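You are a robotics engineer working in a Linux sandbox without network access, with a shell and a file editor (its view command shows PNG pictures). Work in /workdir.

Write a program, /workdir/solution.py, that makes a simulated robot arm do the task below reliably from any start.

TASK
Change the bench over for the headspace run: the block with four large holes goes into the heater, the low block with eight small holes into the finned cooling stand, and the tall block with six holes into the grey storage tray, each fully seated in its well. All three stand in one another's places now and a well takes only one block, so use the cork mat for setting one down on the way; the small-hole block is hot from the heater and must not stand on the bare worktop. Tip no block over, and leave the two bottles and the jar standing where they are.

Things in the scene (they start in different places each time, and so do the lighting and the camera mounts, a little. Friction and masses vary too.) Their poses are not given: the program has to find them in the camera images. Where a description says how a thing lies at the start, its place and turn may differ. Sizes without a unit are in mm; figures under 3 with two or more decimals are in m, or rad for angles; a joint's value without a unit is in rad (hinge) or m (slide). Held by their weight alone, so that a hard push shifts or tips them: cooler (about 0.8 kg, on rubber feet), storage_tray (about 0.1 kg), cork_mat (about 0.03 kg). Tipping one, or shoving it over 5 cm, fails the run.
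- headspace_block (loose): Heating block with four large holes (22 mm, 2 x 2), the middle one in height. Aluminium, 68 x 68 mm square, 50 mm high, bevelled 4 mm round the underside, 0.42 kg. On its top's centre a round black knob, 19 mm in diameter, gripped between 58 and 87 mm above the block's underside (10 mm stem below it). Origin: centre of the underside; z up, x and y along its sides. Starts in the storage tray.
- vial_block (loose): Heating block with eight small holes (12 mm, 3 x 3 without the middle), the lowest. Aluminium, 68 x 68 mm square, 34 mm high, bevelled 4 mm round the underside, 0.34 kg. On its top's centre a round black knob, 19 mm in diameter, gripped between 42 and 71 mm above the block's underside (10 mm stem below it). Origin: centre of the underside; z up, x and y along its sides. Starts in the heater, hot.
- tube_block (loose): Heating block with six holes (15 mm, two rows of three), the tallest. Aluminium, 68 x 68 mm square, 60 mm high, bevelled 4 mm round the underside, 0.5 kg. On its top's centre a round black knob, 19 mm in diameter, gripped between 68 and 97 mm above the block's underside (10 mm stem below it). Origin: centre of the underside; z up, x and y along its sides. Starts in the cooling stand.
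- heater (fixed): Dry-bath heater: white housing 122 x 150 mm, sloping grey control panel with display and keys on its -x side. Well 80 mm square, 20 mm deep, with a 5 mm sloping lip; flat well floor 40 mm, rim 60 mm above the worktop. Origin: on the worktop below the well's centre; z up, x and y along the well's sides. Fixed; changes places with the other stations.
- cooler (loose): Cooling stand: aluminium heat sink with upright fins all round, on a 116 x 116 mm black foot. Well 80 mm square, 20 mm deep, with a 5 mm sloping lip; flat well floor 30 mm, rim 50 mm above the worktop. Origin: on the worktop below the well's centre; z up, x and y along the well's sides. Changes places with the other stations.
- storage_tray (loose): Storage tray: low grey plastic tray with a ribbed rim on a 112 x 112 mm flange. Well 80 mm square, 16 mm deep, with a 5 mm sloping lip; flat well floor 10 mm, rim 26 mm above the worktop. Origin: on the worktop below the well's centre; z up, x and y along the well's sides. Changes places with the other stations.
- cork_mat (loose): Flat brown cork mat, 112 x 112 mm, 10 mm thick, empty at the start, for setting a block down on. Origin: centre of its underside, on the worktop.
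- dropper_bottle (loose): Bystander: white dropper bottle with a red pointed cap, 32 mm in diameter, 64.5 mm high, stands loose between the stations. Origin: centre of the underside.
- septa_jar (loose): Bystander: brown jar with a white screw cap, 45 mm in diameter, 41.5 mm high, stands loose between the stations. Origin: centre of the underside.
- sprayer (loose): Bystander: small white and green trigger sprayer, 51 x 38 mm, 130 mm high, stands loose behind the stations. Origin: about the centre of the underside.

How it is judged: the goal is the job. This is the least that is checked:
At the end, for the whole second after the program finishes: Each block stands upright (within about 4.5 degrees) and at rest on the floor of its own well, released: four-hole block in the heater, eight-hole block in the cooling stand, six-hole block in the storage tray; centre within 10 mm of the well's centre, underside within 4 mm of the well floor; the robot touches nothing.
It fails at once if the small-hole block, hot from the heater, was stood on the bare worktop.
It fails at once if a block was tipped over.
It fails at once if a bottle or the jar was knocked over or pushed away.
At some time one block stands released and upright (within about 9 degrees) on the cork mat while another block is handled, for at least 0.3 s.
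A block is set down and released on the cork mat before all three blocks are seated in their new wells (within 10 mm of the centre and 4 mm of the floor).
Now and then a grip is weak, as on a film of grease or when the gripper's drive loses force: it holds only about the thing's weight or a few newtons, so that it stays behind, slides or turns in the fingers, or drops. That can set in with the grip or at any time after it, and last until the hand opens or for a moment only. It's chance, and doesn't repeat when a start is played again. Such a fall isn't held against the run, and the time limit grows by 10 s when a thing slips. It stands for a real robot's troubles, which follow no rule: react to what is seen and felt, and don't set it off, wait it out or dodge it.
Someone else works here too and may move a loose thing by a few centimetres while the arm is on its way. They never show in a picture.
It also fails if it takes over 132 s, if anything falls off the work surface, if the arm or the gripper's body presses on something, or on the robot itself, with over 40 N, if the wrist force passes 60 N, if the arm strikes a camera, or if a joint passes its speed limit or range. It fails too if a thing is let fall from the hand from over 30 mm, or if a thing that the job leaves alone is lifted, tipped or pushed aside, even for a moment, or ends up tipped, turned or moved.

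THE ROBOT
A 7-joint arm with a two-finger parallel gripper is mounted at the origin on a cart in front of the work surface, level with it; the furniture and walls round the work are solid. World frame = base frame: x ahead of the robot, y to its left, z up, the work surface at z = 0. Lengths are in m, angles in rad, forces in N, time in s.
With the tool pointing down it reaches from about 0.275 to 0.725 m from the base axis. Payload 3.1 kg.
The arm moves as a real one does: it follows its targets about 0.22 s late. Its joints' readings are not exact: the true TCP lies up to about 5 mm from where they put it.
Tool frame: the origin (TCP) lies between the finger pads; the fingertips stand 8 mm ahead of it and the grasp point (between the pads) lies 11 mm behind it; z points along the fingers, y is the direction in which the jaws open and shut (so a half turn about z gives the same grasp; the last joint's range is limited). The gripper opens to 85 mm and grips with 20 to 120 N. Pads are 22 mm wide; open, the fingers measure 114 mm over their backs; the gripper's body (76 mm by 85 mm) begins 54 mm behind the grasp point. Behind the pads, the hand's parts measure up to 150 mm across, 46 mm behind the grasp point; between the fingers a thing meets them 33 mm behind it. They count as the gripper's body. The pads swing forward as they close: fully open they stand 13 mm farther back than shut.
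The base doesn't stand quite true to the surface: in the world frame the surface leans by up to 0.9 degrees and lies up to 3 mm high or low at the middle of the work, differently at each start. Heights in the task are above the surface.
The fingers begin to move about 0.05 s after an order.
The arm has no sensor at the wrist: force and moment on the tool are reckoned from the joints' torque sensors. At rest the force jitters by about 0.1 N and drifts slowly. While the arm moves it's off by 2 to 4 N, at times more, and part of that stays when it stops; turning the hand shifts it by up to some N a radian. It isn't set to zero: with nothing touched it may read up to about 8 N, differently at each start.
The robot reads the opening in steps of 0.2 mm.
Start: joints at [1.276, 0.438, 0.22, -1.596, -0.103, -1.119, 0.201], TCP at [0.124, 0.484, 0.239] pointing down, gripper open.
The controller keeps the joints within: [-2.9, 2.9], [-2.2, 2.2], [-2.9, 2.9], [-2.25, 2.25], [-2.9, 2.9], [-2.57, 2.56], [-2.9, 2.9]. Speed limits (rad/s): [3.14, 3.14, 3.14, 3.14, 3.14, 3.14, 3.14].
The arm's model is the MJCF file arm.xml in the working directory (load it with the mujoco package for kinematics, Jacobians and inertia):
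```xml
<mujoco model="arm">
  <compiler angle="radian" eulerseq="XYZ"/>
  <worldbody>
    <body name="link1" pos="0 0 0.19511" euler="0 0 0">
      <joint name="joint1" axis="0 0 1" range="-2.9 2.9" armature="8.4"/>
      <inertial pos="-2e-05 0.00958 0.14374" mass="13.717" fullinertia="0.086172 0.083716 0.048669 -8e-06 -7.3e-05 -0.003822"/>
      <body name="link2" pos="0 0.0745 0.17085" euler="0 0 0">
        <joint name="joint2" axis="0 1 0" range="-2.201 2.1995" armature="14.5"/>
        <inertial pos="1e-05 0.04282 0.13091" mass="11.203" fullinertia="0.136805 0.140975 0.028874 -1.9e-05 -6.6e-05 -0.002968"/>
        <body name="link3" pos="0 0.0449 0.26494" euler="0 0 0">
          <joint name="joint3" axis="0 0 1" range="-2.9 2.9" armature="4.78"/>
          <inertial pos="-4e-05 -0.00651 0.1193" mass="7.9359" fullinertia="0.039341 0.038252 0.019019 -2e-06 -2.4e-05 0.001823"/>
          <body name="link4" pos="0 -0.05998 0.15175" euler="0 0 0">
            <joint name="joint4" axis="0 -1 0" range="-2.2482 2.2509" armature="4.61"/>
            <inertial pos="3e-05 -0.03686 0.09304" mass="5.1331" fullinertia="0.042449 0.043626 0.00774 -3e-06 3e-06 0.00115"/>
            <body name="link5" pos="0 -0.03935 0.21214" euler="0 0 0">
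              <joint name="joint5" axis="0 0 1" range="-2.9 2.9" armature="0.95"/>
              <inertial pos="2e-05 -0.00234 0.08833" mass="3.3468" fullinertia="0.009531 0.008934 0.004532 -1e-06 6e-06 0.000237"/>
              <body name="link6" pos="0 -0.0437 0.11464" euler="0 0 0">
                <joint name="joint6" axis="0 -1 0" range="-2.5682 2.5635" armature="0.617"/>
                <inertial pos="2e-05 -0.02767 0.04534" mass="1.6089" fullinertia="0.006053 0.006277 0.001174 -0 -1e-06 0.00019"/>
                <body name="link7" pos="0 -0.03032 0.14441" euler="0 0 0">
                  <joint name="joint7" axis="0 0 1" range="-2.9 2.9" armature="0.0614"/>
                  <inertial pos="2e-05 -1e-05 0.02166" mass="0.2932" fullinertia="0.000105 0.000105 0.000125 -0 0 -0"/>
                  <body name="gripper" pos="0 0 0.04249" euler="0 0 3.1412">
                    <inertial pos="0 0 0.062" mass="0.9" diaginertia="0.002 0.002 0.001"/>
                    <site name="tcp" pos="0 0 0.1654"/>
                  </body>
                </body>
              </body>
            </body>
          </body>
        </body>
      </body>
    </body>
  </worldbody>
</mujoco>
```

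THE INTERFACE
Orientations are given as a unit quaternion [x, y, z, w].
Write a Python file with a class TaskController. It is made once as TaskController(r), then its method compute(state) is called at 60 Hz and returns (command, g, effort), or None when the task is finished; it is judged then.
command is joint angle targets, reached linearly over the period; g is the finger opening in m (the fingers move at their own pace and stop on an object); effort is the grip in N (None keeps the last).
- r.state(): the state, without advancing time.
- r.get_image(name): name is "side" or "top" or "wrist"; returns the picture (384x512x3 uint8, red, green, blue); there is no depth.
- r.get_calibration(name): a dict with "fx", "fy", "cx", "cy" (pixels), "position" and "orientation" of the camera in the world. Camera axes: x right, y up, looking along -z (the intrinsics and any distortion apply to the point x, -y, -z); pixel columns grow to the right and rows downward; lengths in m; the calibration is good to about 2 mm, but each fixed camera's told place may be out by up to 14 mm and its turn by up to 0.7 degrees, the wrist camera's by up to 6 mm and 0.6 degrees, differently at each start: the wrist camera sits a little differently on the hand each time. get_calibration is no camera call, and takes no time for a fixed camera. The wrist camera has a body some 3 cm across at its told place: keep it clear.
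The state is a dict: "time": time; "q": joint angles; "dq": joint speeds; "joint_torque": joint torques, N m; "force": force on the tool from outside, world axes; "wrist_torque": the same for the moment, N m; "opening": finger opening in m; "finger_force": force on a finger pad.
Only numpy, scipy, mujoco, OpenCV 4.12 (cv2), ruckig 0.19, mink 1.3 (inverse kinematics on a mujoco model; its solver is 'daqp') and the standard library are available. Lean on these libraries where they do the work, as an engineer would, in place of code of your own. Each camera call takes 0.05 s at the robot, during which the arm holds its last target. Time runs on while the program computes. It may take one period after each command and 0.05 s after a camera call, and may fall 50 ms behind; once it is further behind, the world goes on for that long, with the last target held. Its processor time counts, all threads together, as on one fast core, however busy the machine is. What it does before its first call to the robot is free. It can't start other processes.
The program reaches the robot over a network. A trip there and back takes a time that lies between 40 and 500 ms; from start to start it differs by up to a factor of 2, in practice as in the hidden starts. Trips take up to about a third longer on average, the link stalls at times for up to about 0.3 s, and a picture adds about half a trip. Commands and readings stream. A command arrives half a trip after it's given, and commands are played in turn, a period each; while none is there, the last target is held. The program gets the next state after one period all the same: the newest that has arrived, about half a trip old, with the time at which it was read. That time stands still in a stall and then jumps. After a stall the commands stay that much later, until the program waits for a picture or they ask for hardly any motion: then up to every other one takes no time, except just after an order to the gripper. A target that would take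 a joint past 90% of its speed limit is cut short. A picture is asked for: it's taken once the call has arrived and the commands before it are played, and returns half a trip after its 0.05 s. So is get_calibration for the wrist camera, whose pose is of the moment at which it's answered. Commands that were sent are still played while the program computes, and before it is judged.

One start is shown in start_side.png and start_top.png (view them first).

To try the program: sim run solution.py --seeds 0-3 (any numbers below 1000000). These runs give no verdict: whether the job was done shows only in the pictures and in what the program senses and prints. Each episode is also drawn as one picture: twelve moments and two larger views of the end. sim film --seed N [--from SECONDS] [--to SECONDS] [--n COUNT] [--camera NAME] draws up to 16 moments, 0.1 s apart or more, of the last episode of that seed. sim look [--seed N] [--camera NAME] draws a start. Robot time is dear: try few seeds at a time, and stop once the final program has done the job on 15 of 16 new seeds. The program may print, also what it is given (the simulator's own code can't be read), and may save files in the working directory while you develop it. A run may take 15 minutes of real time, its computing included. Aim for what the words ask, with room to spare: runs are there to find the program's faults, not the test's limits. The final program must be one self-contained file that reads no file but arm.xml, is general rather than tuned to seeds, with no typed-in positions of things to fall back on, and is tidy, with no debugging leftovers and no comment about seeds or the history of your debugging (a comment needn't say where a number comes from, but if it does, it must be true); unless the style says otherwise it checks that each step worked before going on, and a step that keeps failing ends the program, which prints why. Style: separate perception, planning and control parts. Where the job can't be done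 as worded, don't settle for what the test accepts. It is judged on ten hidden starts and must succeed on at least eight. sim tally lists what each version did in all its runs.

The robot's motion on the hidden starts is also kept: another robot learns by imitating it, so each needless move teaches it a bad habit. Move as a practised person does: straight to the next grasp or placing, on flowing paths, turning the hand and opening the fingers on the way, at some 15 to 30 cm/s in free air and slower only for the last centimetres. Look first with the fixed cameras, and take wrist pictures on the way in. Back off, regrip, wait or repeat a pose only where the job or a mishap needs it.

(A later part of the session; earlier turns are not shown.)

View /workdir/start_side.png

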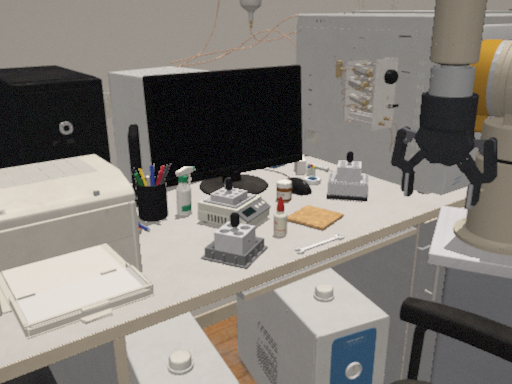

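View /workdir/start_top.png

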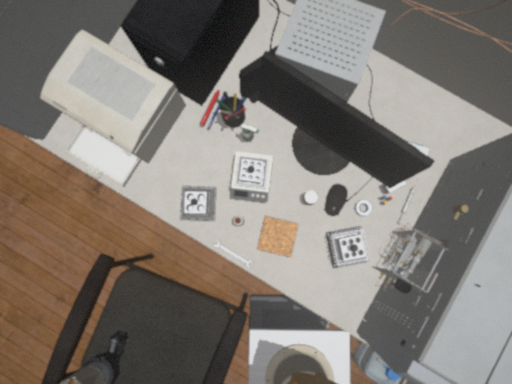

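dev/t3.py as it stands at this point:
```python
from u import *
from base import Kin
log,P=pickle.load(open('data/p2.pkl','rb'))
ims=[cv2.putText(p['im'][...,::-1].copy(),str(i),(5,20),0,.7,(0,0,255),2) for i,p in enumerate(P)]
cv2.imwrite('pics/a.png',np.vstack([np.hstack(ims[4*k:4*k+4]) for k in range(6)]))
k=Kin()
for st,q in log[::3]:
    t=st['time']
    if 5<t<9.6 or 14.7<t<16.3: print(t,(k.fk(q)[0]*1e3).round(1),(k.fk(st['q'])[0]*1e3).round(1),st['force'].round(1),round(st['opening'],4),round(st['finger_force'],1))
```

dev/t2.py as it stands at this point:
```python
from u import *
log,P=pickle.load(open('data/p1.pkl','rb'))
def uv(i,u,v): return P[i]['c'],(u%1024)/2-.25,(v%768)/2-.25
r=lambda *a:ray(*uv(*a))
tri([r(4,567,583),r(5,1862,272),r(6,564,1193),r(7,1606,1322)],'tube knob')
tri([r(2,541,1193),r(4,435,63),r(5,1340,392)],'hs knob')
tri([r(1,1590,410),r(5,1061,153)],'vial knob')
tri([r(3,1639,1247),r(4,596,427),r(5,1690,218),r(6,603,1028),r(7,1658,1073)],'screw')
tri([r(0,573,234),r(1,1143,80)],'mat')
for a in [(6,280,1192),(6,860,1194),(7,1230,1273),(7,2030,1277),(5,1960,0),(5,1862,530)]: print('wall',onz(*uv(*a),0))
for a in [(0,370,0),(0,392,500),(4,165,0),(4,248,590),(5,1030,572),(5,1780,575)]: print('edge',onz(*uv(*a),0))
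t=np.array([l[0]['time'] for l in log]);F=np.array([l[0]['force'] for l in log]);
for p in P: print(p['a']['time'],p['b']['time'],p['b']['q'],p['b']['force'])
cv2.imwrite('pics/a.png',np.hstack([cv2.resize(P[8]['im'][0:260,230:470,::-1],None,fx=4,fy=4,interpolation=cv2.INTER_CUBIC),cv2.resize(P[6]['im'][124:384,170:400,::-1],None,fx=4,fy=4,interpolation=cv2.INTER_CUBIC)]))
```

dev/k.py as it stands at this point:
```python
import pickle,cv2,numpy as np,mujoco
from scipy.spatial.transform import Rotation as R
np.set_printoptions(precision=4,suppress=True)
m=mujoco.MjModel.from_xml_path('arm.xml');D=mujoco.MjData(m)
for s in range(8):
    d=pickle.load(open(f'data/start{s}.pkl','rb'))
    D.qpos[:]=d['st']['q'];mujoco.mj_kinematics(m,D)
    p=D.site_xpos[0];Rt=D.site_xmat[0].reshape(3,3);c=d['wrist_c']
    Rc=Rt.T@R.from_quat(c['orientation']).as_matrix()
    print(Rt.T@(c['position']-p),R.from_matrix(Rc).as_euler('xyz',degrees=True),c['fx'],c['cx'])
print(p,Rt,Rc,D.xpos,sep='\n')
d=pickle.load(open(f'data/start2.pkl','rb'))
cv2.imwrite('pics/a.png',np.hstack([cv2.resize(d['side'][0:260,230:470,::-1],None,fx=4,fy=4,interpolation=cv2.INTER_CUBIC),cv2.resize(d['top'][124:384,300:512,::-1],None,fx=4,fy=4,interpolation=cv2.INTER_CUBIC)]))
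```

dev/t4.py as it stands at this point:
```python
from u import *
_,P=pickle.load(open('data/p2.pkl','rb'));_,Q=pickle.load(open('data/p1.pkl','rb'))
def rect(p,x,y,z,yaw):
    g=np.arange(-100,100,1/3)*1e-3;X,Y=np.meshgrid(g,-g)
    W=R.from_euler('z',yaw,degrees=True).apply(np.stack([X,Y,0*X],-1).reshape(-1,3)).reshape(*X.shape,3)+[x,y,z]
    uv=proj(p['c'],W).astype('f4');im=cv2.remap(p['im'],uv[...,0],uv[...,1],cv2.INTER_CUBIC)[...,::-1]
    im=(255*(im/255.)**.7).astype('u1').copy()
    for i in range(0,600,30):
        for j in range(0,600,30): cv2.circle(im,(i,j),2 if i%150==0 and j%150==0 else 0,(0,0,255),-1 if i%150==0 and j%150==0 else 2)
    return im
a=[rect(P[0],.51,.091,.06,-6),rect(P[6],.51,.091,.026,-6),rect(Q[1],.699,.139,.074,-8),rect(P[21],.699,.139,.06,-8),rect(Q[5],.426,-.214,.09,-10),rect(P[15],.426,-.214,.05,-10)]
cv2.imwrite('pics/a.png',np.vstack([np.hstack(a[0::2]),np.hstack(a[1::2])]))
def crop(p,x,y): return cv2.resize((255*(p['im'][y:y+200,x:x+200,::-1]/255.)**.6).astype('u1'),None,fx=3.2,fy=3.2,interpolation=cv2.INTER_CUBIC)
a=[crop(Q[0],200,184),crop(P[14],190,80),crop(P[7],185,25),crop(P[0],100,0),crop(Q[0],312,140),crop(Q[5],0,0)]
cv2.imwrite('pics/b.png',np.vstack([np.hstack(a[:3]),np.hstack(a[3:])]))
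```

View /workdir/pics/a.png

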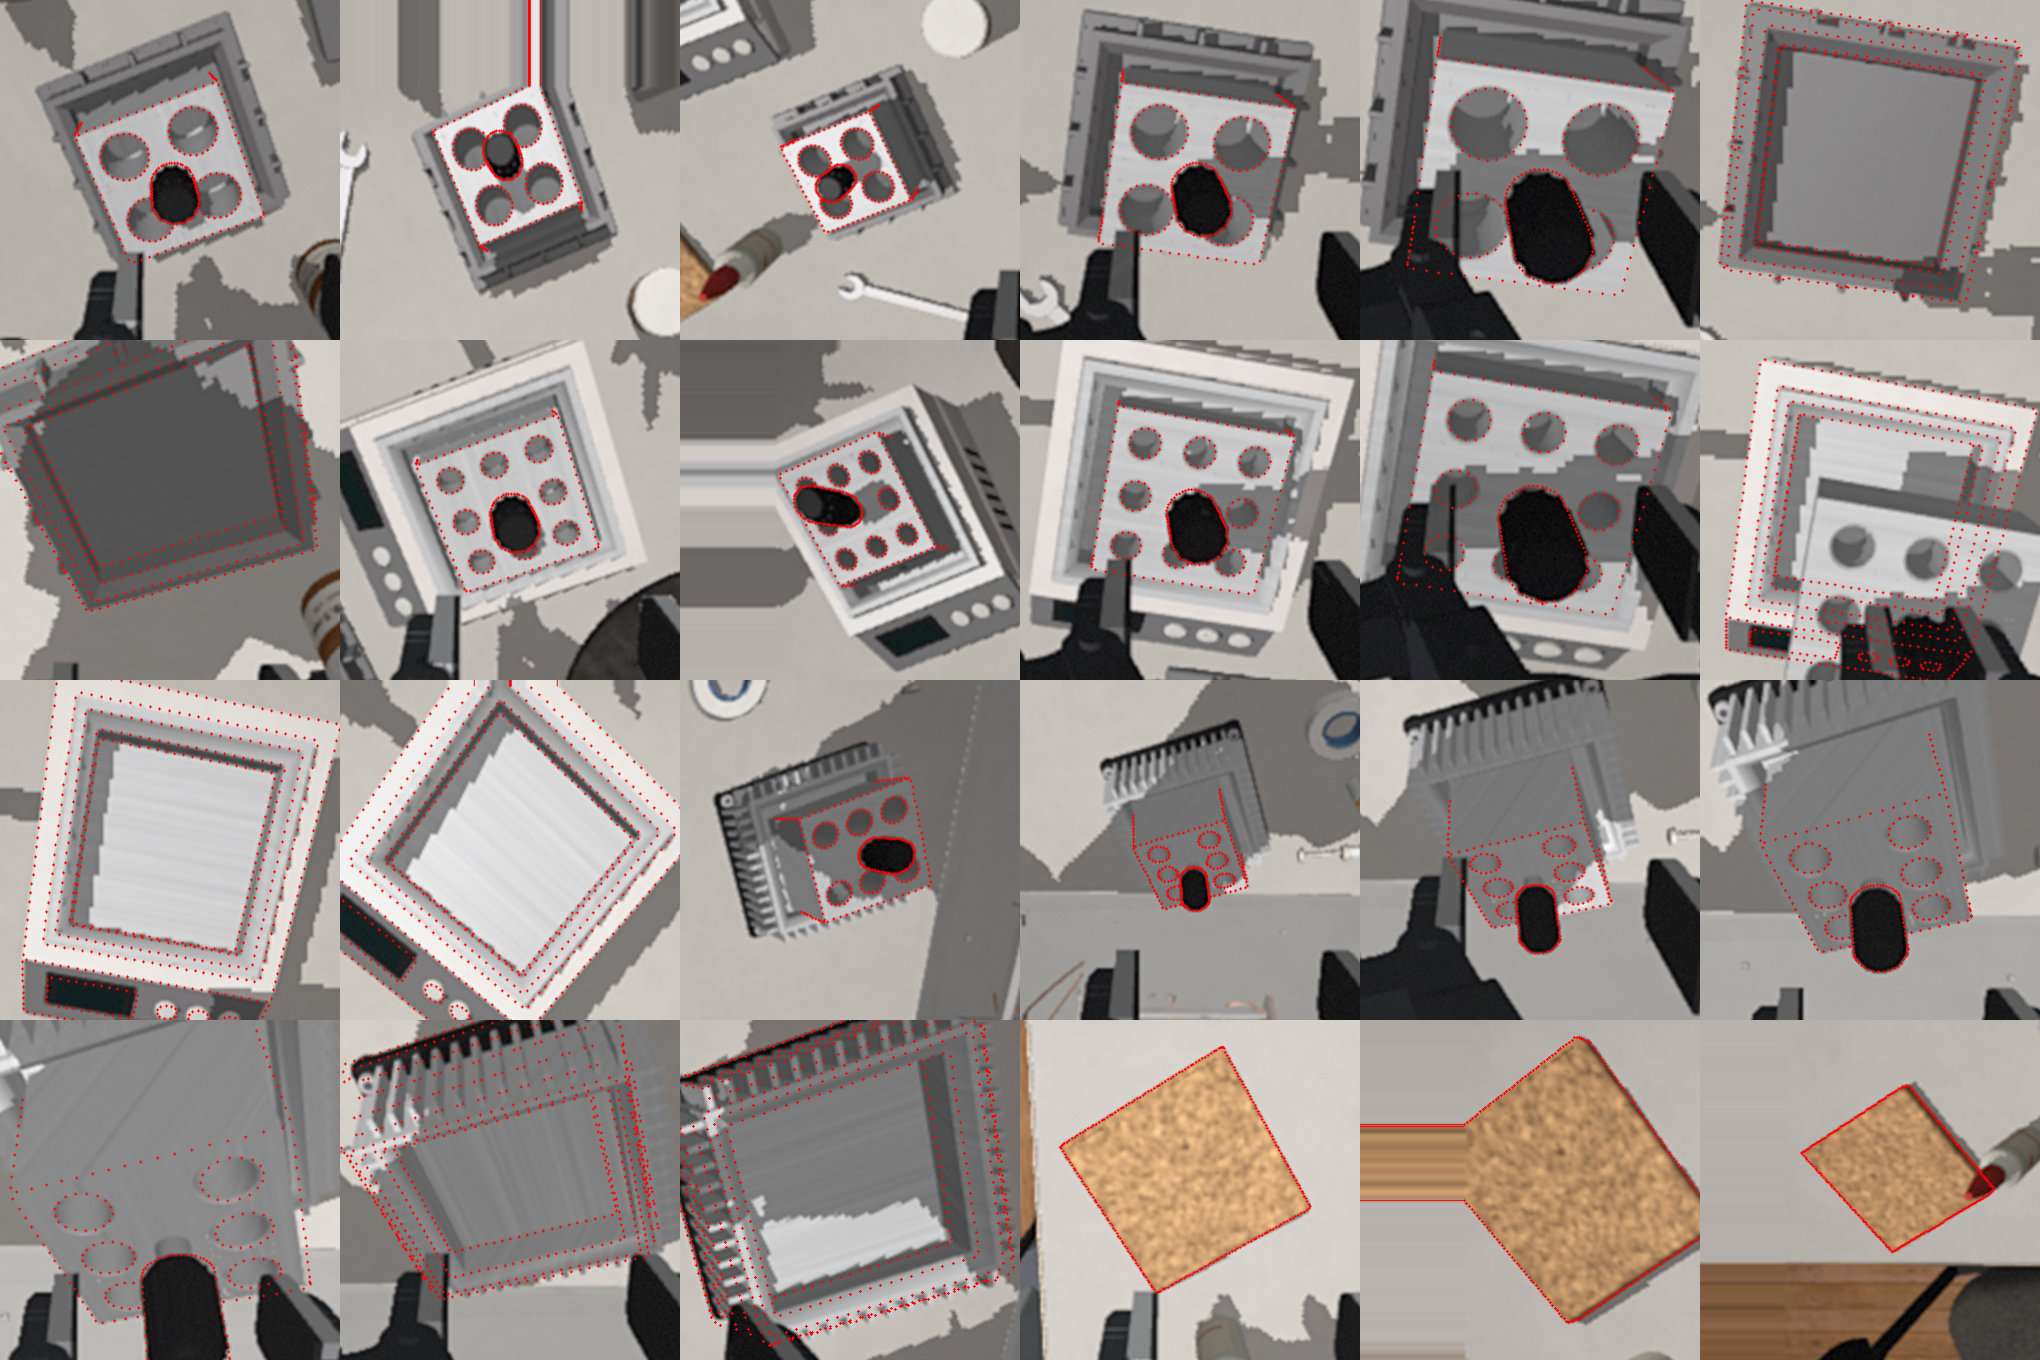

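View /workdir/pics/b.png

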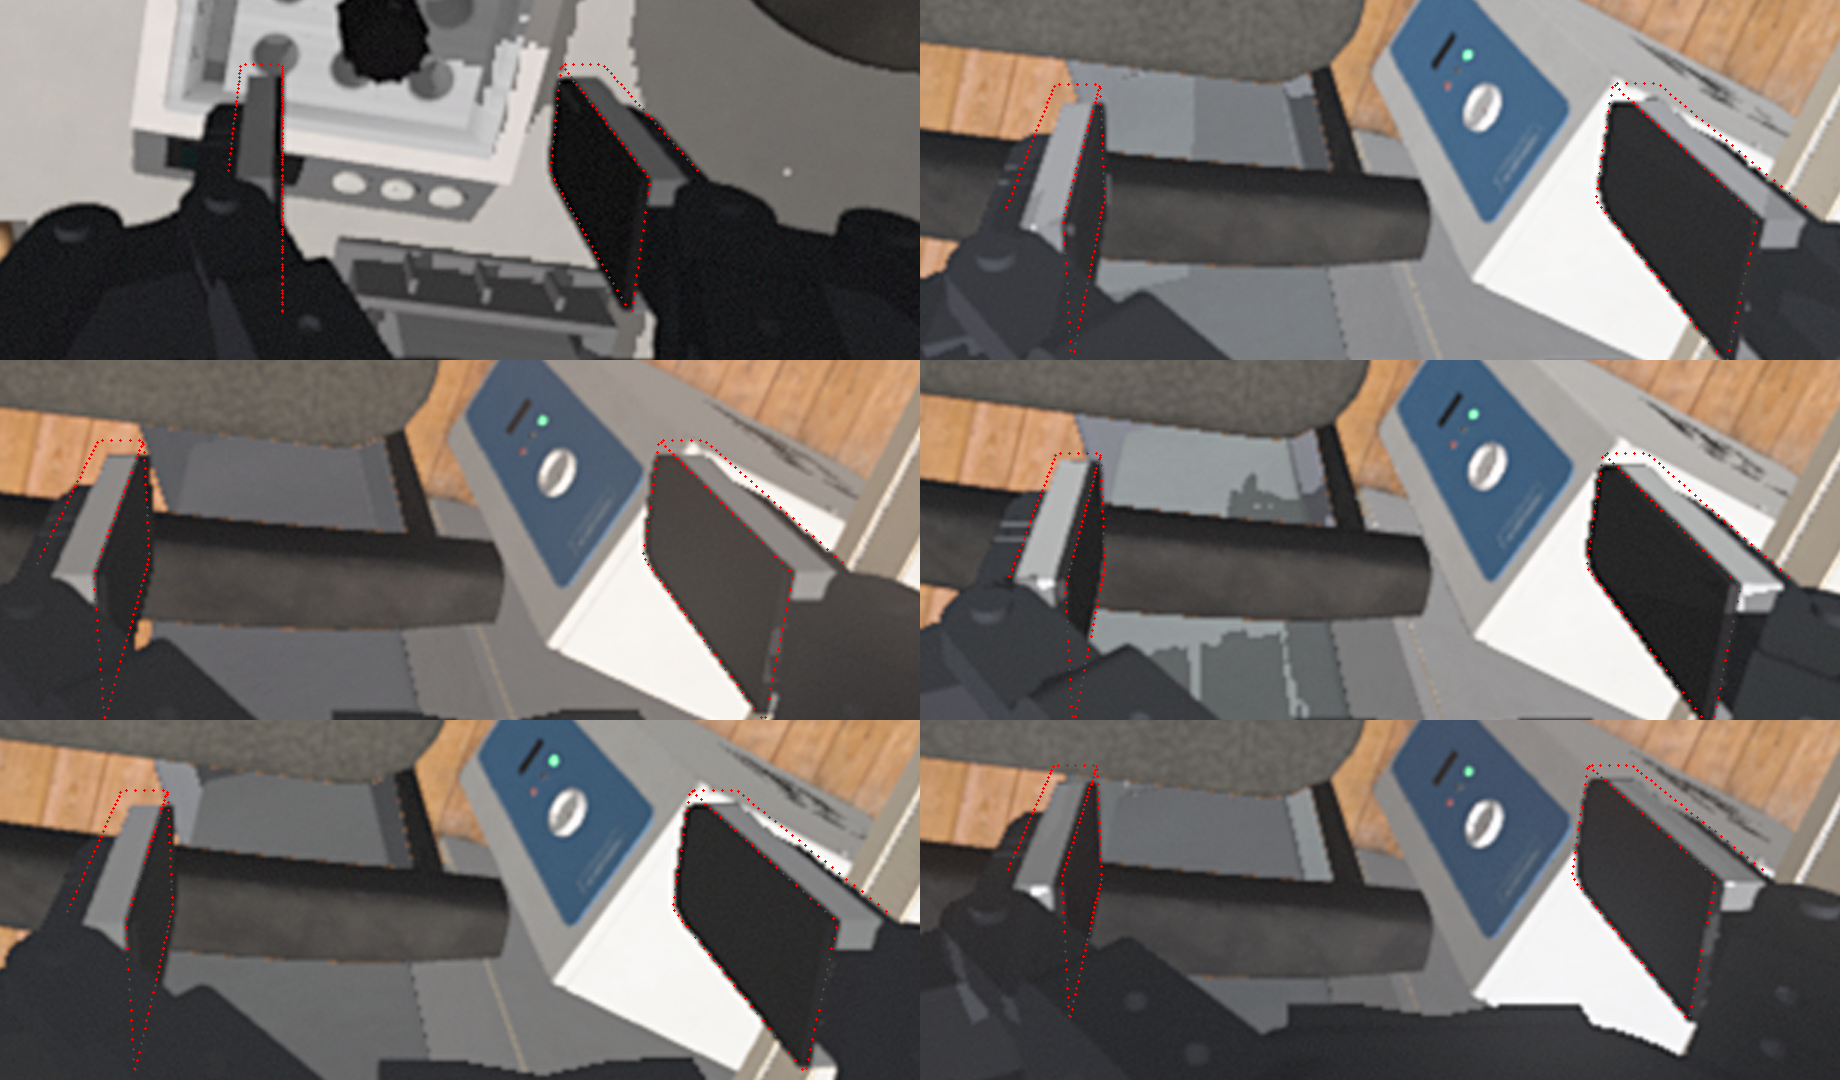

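```bash
cd /workdir; cat > dev/t6.py <<'E'
exec(open('dev/v.py').read())
import inspect
_,P=pickle.load(open('data/p2.pkl','rb'));_,Q=pickle.load(open('data/p1.pkl','rb'))
d=pickle.load(open('data/start2.pkl','rb'));cal=d['wrist_c'];mount=np.linalg.inv(fk(d['st']['q']))@Camera(cal).pose
def pads_(o,w=11,th=7.,L=35.,gap=0.,sk=1.,ch=1.):
    inner=o/MM/2+gap;tip=5-57.2+np.sqrt(57.5**2-(o/MM/2-5.5)**2);p=Shape(1.5)
    for side in (-1,1):
        face,back=side*inner,side*(inner+th)
        p.line((w,face,tip),(w,back,tip));p.line((w,back,tip),(w,back,tip-L));p.line((w,face+side*sk,tip),(w,face+side*sk,tip-L))
        if side>0 or o>.07:
            p.line((w,face,tip-ch),(-w,face,tip-ch));p.line((-w,face,tip),(-w,face,tip-(28 if side>0 else 15)))
        if side>0: p.line((w,face+sk,tip-L),(w-6,face+sk,tip-L))
        p.solid((-w,face,tip),(w-1,back,tip-L+1))
    return p
def tune(make,ev,its=3):
    par={k:v.default for k,v in inspect.signature(make).parameters.items() if v.default is not inspect._empty};best=ev(par)
    for st in (2,1,1,.5,.5,.25):
        for k in par:
            for sg in (1,-1):
                while True:
                    q=dict(par);q[k]+=sg*st;s=ev(q)
                    if s>best+1e-4: best,par=s,q
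                    else: break
    print(par,best);return par
if __name__=='__main__':
    D=[(p['im'],p['b']['opening']) for p in Q[:8]+[P[i] for i in (0,5,6,8,16)]]
    for s in range(16):
        d=pickle.load(open(f'data/start{s}.pkl','rb'));D.append((d['wrist'],d['st']['opening']))
    V=[View(brightness(im),Camera(cal,mount)) for im,o in D];s=spread(.0075,.0015);G=np.array(list(itertools.product(s,s,s)))
    full=lambda par:[v.best(pads_(o,**par),v.search(pads_(o,**par),np.eye(4),np.eye(3)[None],G,keep=3),.01,0,0) for v,(im,o) in zip(V,D)]
    F=full({})
    def ev(par):
        S={o:pads_(o,**par) for o in set(o for _,o in D)}
        return np.mean([v.refine(S[o],f.pose,.01,0,0).support for v,(im,o),f in zip(V,D,F)])
    par=tune(pads_,ev);F=full(par)
    for f in F: print(ps(f))
    print(np.mean([f.pose[:3,3] for f in F[13:]],0)*1e3)
    sheet([draw(D[i][0],V[i],[(pads_(D[i][1],**par),F[i].pose)],3)[640:1000,480:1400] for i in (0,12,13,14)],2,'pics/b.png')
E
cat > dev/t7.py <<'E'
__name__='x'
exec(open('dev/t6.py').read())
mount[:3,3]-=np.array([-.003,.0006,-.001])
B=Bench()
for mk,pos,ps_ in [(tray_shape,(.51,.09,0),[P[6],P[7],P[0],P[1],P[12],P[13],Q[2],Q[3],Q[4],Q[5],P[5]]),(heater_shape,(.7,.14,0),[P[20],P[21],P[22],P[16],Q[1],Q[5],Q[2],P[0],Q[0]]),(cooler_shape,(.425,-.213,0),[P[14],P[15],P[8],P[9],Q[4],Q[5],Q[6],Q[7]])][int(sys.argv[1]):][:1]:
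    V=[];F=[]
    for p in ps_:
        T=fk(p['b']['q']);v=View(brightness(p['im']),Camera(cal,T@mount));v.cover(finger_shape(p['b']['opening'])[1],T);V.append(v)
        F.append(v.find(mk(),pose_of(pos,turn(-9*DEG)),.01,spread(3*DEG,3*DEG),.006))
    def ev(par):
        s=mk(**par);return np.mean([v.refine(s,f.pose,.006,.01).support for v,f in zip(V,F)])
    print(ev({}));s=mk(**tune(mk,ev));ims=[]
    for v,f,p in zip(V,F,ps_):
        f=v.refine(s,f.pose,.006,.01);print(ps(f));im=draw(p['im'],v,[(s,f.pose)],3)
        c=v.camera.project(f.pose[:3,3]+.03*UP)*3;ims.append(cv2.getRectSubPix(im,(500,500),tuple(c.clip(250,[1280,900]))))
    sheet(ims,4,f'pics/c{sys.argv[1]}.png')
E
export OMP_NUM_THREADS=1; python dev/t6.py > /tmp/f & for i in 0 1 2; do python dev/t7.py $i > /tmp/o$i & done; wait; cat /tmp/f /tmp/o?
```

View /workdir/pics/b.png

View /workdir/pics/c2.png

```text
{'w': 11.5, 'th': 6.25, 'L': 34.0, 'gap': 1.25, 'sk': 1.0, 'ch': -4.5} 0.7175508391171922
[-6.3  1.5  3.3] yaw 0.0 tilt 0.0 s 0.76
[-6.1  1.5  3.2] yaw 0.0 tilt 0.0 s 0.74
[-6.2  1.5  3.3] yaw 0.0 tilt 0.0 s 0.67
[-6.2  1.5  3.3] yaw 0.0 tilt 0.0 s 0.75
[-6.2  1.5  3.3] yaw 0.0 tilt 0.0 s 0.74
[-6.2  1.5  3.1] yaw 0.0 tilt 0.0 s 0.78
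[-6.2  1.5  3. ] yaw 0.0 tilt 0.0 s 0.78
[-6.2  1.5  3.1] yaw 0.0 tilt 0.0 s 0.79
[-6.2  1.5  3.1] yaw 0.0 tilt 0.0 s 0.78
[-6.2  1.5  3.1] yaw 0.0 tilt 0.0 s 0.78
[-6.2  1.5  3.1] yaw 0.0 tilt 0.0 s 0.79
[-6.2  1.5  3. ] yaw 0.0 tilt 0.0 s 0.79
[-6.2  1.5  3.1] yaw 0.0 tilt 0.0 s 0.78
[-3.9  2.6 -0.1] yaw -0.0 tilt 0.0 s 0.64
[-3.1 -3.5  0.4] yaw -0.0 tilt 0.0 s 0.71
[-5.6  1.2  1.6] yaw -0.0 tilt 0.0 s 0.67
[-0.4  0.8 -1.2] yaw -0.0 tilt 0.0 s 0.71
[0.6 0.7 6.5] yaw -0.0 tilt 0.0 s 0.70
[3.1 1.9 3.7] yaw 0.0 tilt 0.0 s 0.66
[-0.8  2.5 -3.1] yaw -0.0 tilt 0.0 s 0.72
[-0.6 -1.1 -0.2] yaw -0.0 tilt 0.0 s 0.65
[-2.5 -1.8 -0.6] yaw 0.0 tilt 0.0 s 0.65
[-0.9  2.9 -0.5] yaw -0.0 tilt 0.0 s 0.69
[-4.3 -3.2  4.5] yaw -0.0 tilt 0.0 s 0.70
[-5.7  2.   2.7] yaw -0.0 tilt 0.0 s 0.66
[ 1.   0.1 -2.5] yaw -0.0 tilt 0.0 s 0.70
[-1.2  3.4 -1.9] yaw -0.0 tilt 0.0 s 0.66
[-3.5  2.   0.4] yaw -0.0 tilt 0.0 s 0.71
[ 0.2 -4.9 -2.3] yaw -0.0 tilt 0.0 s 0.68
[-1.7  0.4  0.5]
0.473023611399677
{'outside': 49.25, 'z_flange': 2.25, 'rib': 28, 'z_rib': 20} 0.5139586057943939
[510.1  94.   -2.3] yaw -8.8 tilt 0.4 s 0.61
[511.3  93.1  -1.3] yaw -8.6 tilt 0.8 s 0.63
[509.8  94.8   0.1] yaw -8.5 tilt 0.3 s 0.48
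[509.8  95.   -1.7] yaw -8.6 tilt 0.4 s 0.44
[511.8  93.2  -1.3] yaw -8.4 tilt 1.0 s 0.37
[512.1  92.8  -0.2] yaw -8.5 tilt 0.8 s 0.42
[510.6  94.9   1.3] yaw -8.6 tilt 0.5 s 0.46
[513.2  94.3  -1.5] yaw -8.4 tilt 0.4 s 0.57
[513.9  94.2  -3.8] yaw -8.5 tilt 0.7 s 0.58
[510.9  93.2   1.6] yaw -8.4 tilt 0.2 s 0.50
[506.4  93.8  -0.6] yaw -8.8 tilt 0.3 s 0.59
0.5451448170841614
{'top': 59, 'z_top': 55, 'nose': 89.5, 'z_nose': 33.5, 'liner': 49, 'd0': 6.75, 'd1': 27, 'dy0': 4, 'dy1': 47.5, 'key': 17.5, 'ky': 12, 'kp': 16} 0.6135498059054574
[698.2 143.5  -0.1] yaw -9.9 tilt 1.1 s 0.50
[697.6 140.7  -1.2] yaw -10.0 tilt 1.0 s 0.69
[699.4 141.1  -1.6] yaw -9.9 tilt 1.2 s 0.70
[699.1 143.8   0.6] yaw -10.0 tilt 1.4 s 0.57
[699.7 143.2  -0.6] yaw -9.9 tilt 1.2 s 0.65
[699.2 139.8  -2. ] yaw -9.9 tilt 0.5 s 0.63
[699.3 139.6  -0.9] yaw -10.1 tilt 0.7 s 0.58
[697.6 139.   -1.6] yaw -10.2 tilt 0.7 s 0.65
[696.5 138.8  -2.2] yaw -10.2 tilt 0.7 s 0.55
0.3788096038346327
{'body': 48.25, 'fin': 57, 'z_fin': 47, 'last': 44.0, 'z_foot': 8, 'screw': 51, 'z_low': 3} 0.42456976941133806
[ 429.8 -213.5   -4.7] yaw -10.6 tilt 0.6 s 0.52
[ 427.3 -211.4   -6.3] yaw -10.8 tilt 0.5 s 0.63
[ 430.6 -214.1   -3.7] yaw -10.7 tilt 0.3 s 0.38
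[ 430.6 -213.5   -3.5] yaw -10.7 tilt 0.4 s 0.34
[ 430.5 -210.7   -4.2] yaw -10.5 tilt 1.5 s 0.43
[ 426.5 -211.    -4.9] yaw -10.8 tilt 0.8 s 0.42
[ 432.9 -208.9    5. ] yaw -10.4 tilt 0.8 s 0.33
[ 417.2 -214.4   -8.6] yaw -12.1 tilt 1.1 s 0.35
```

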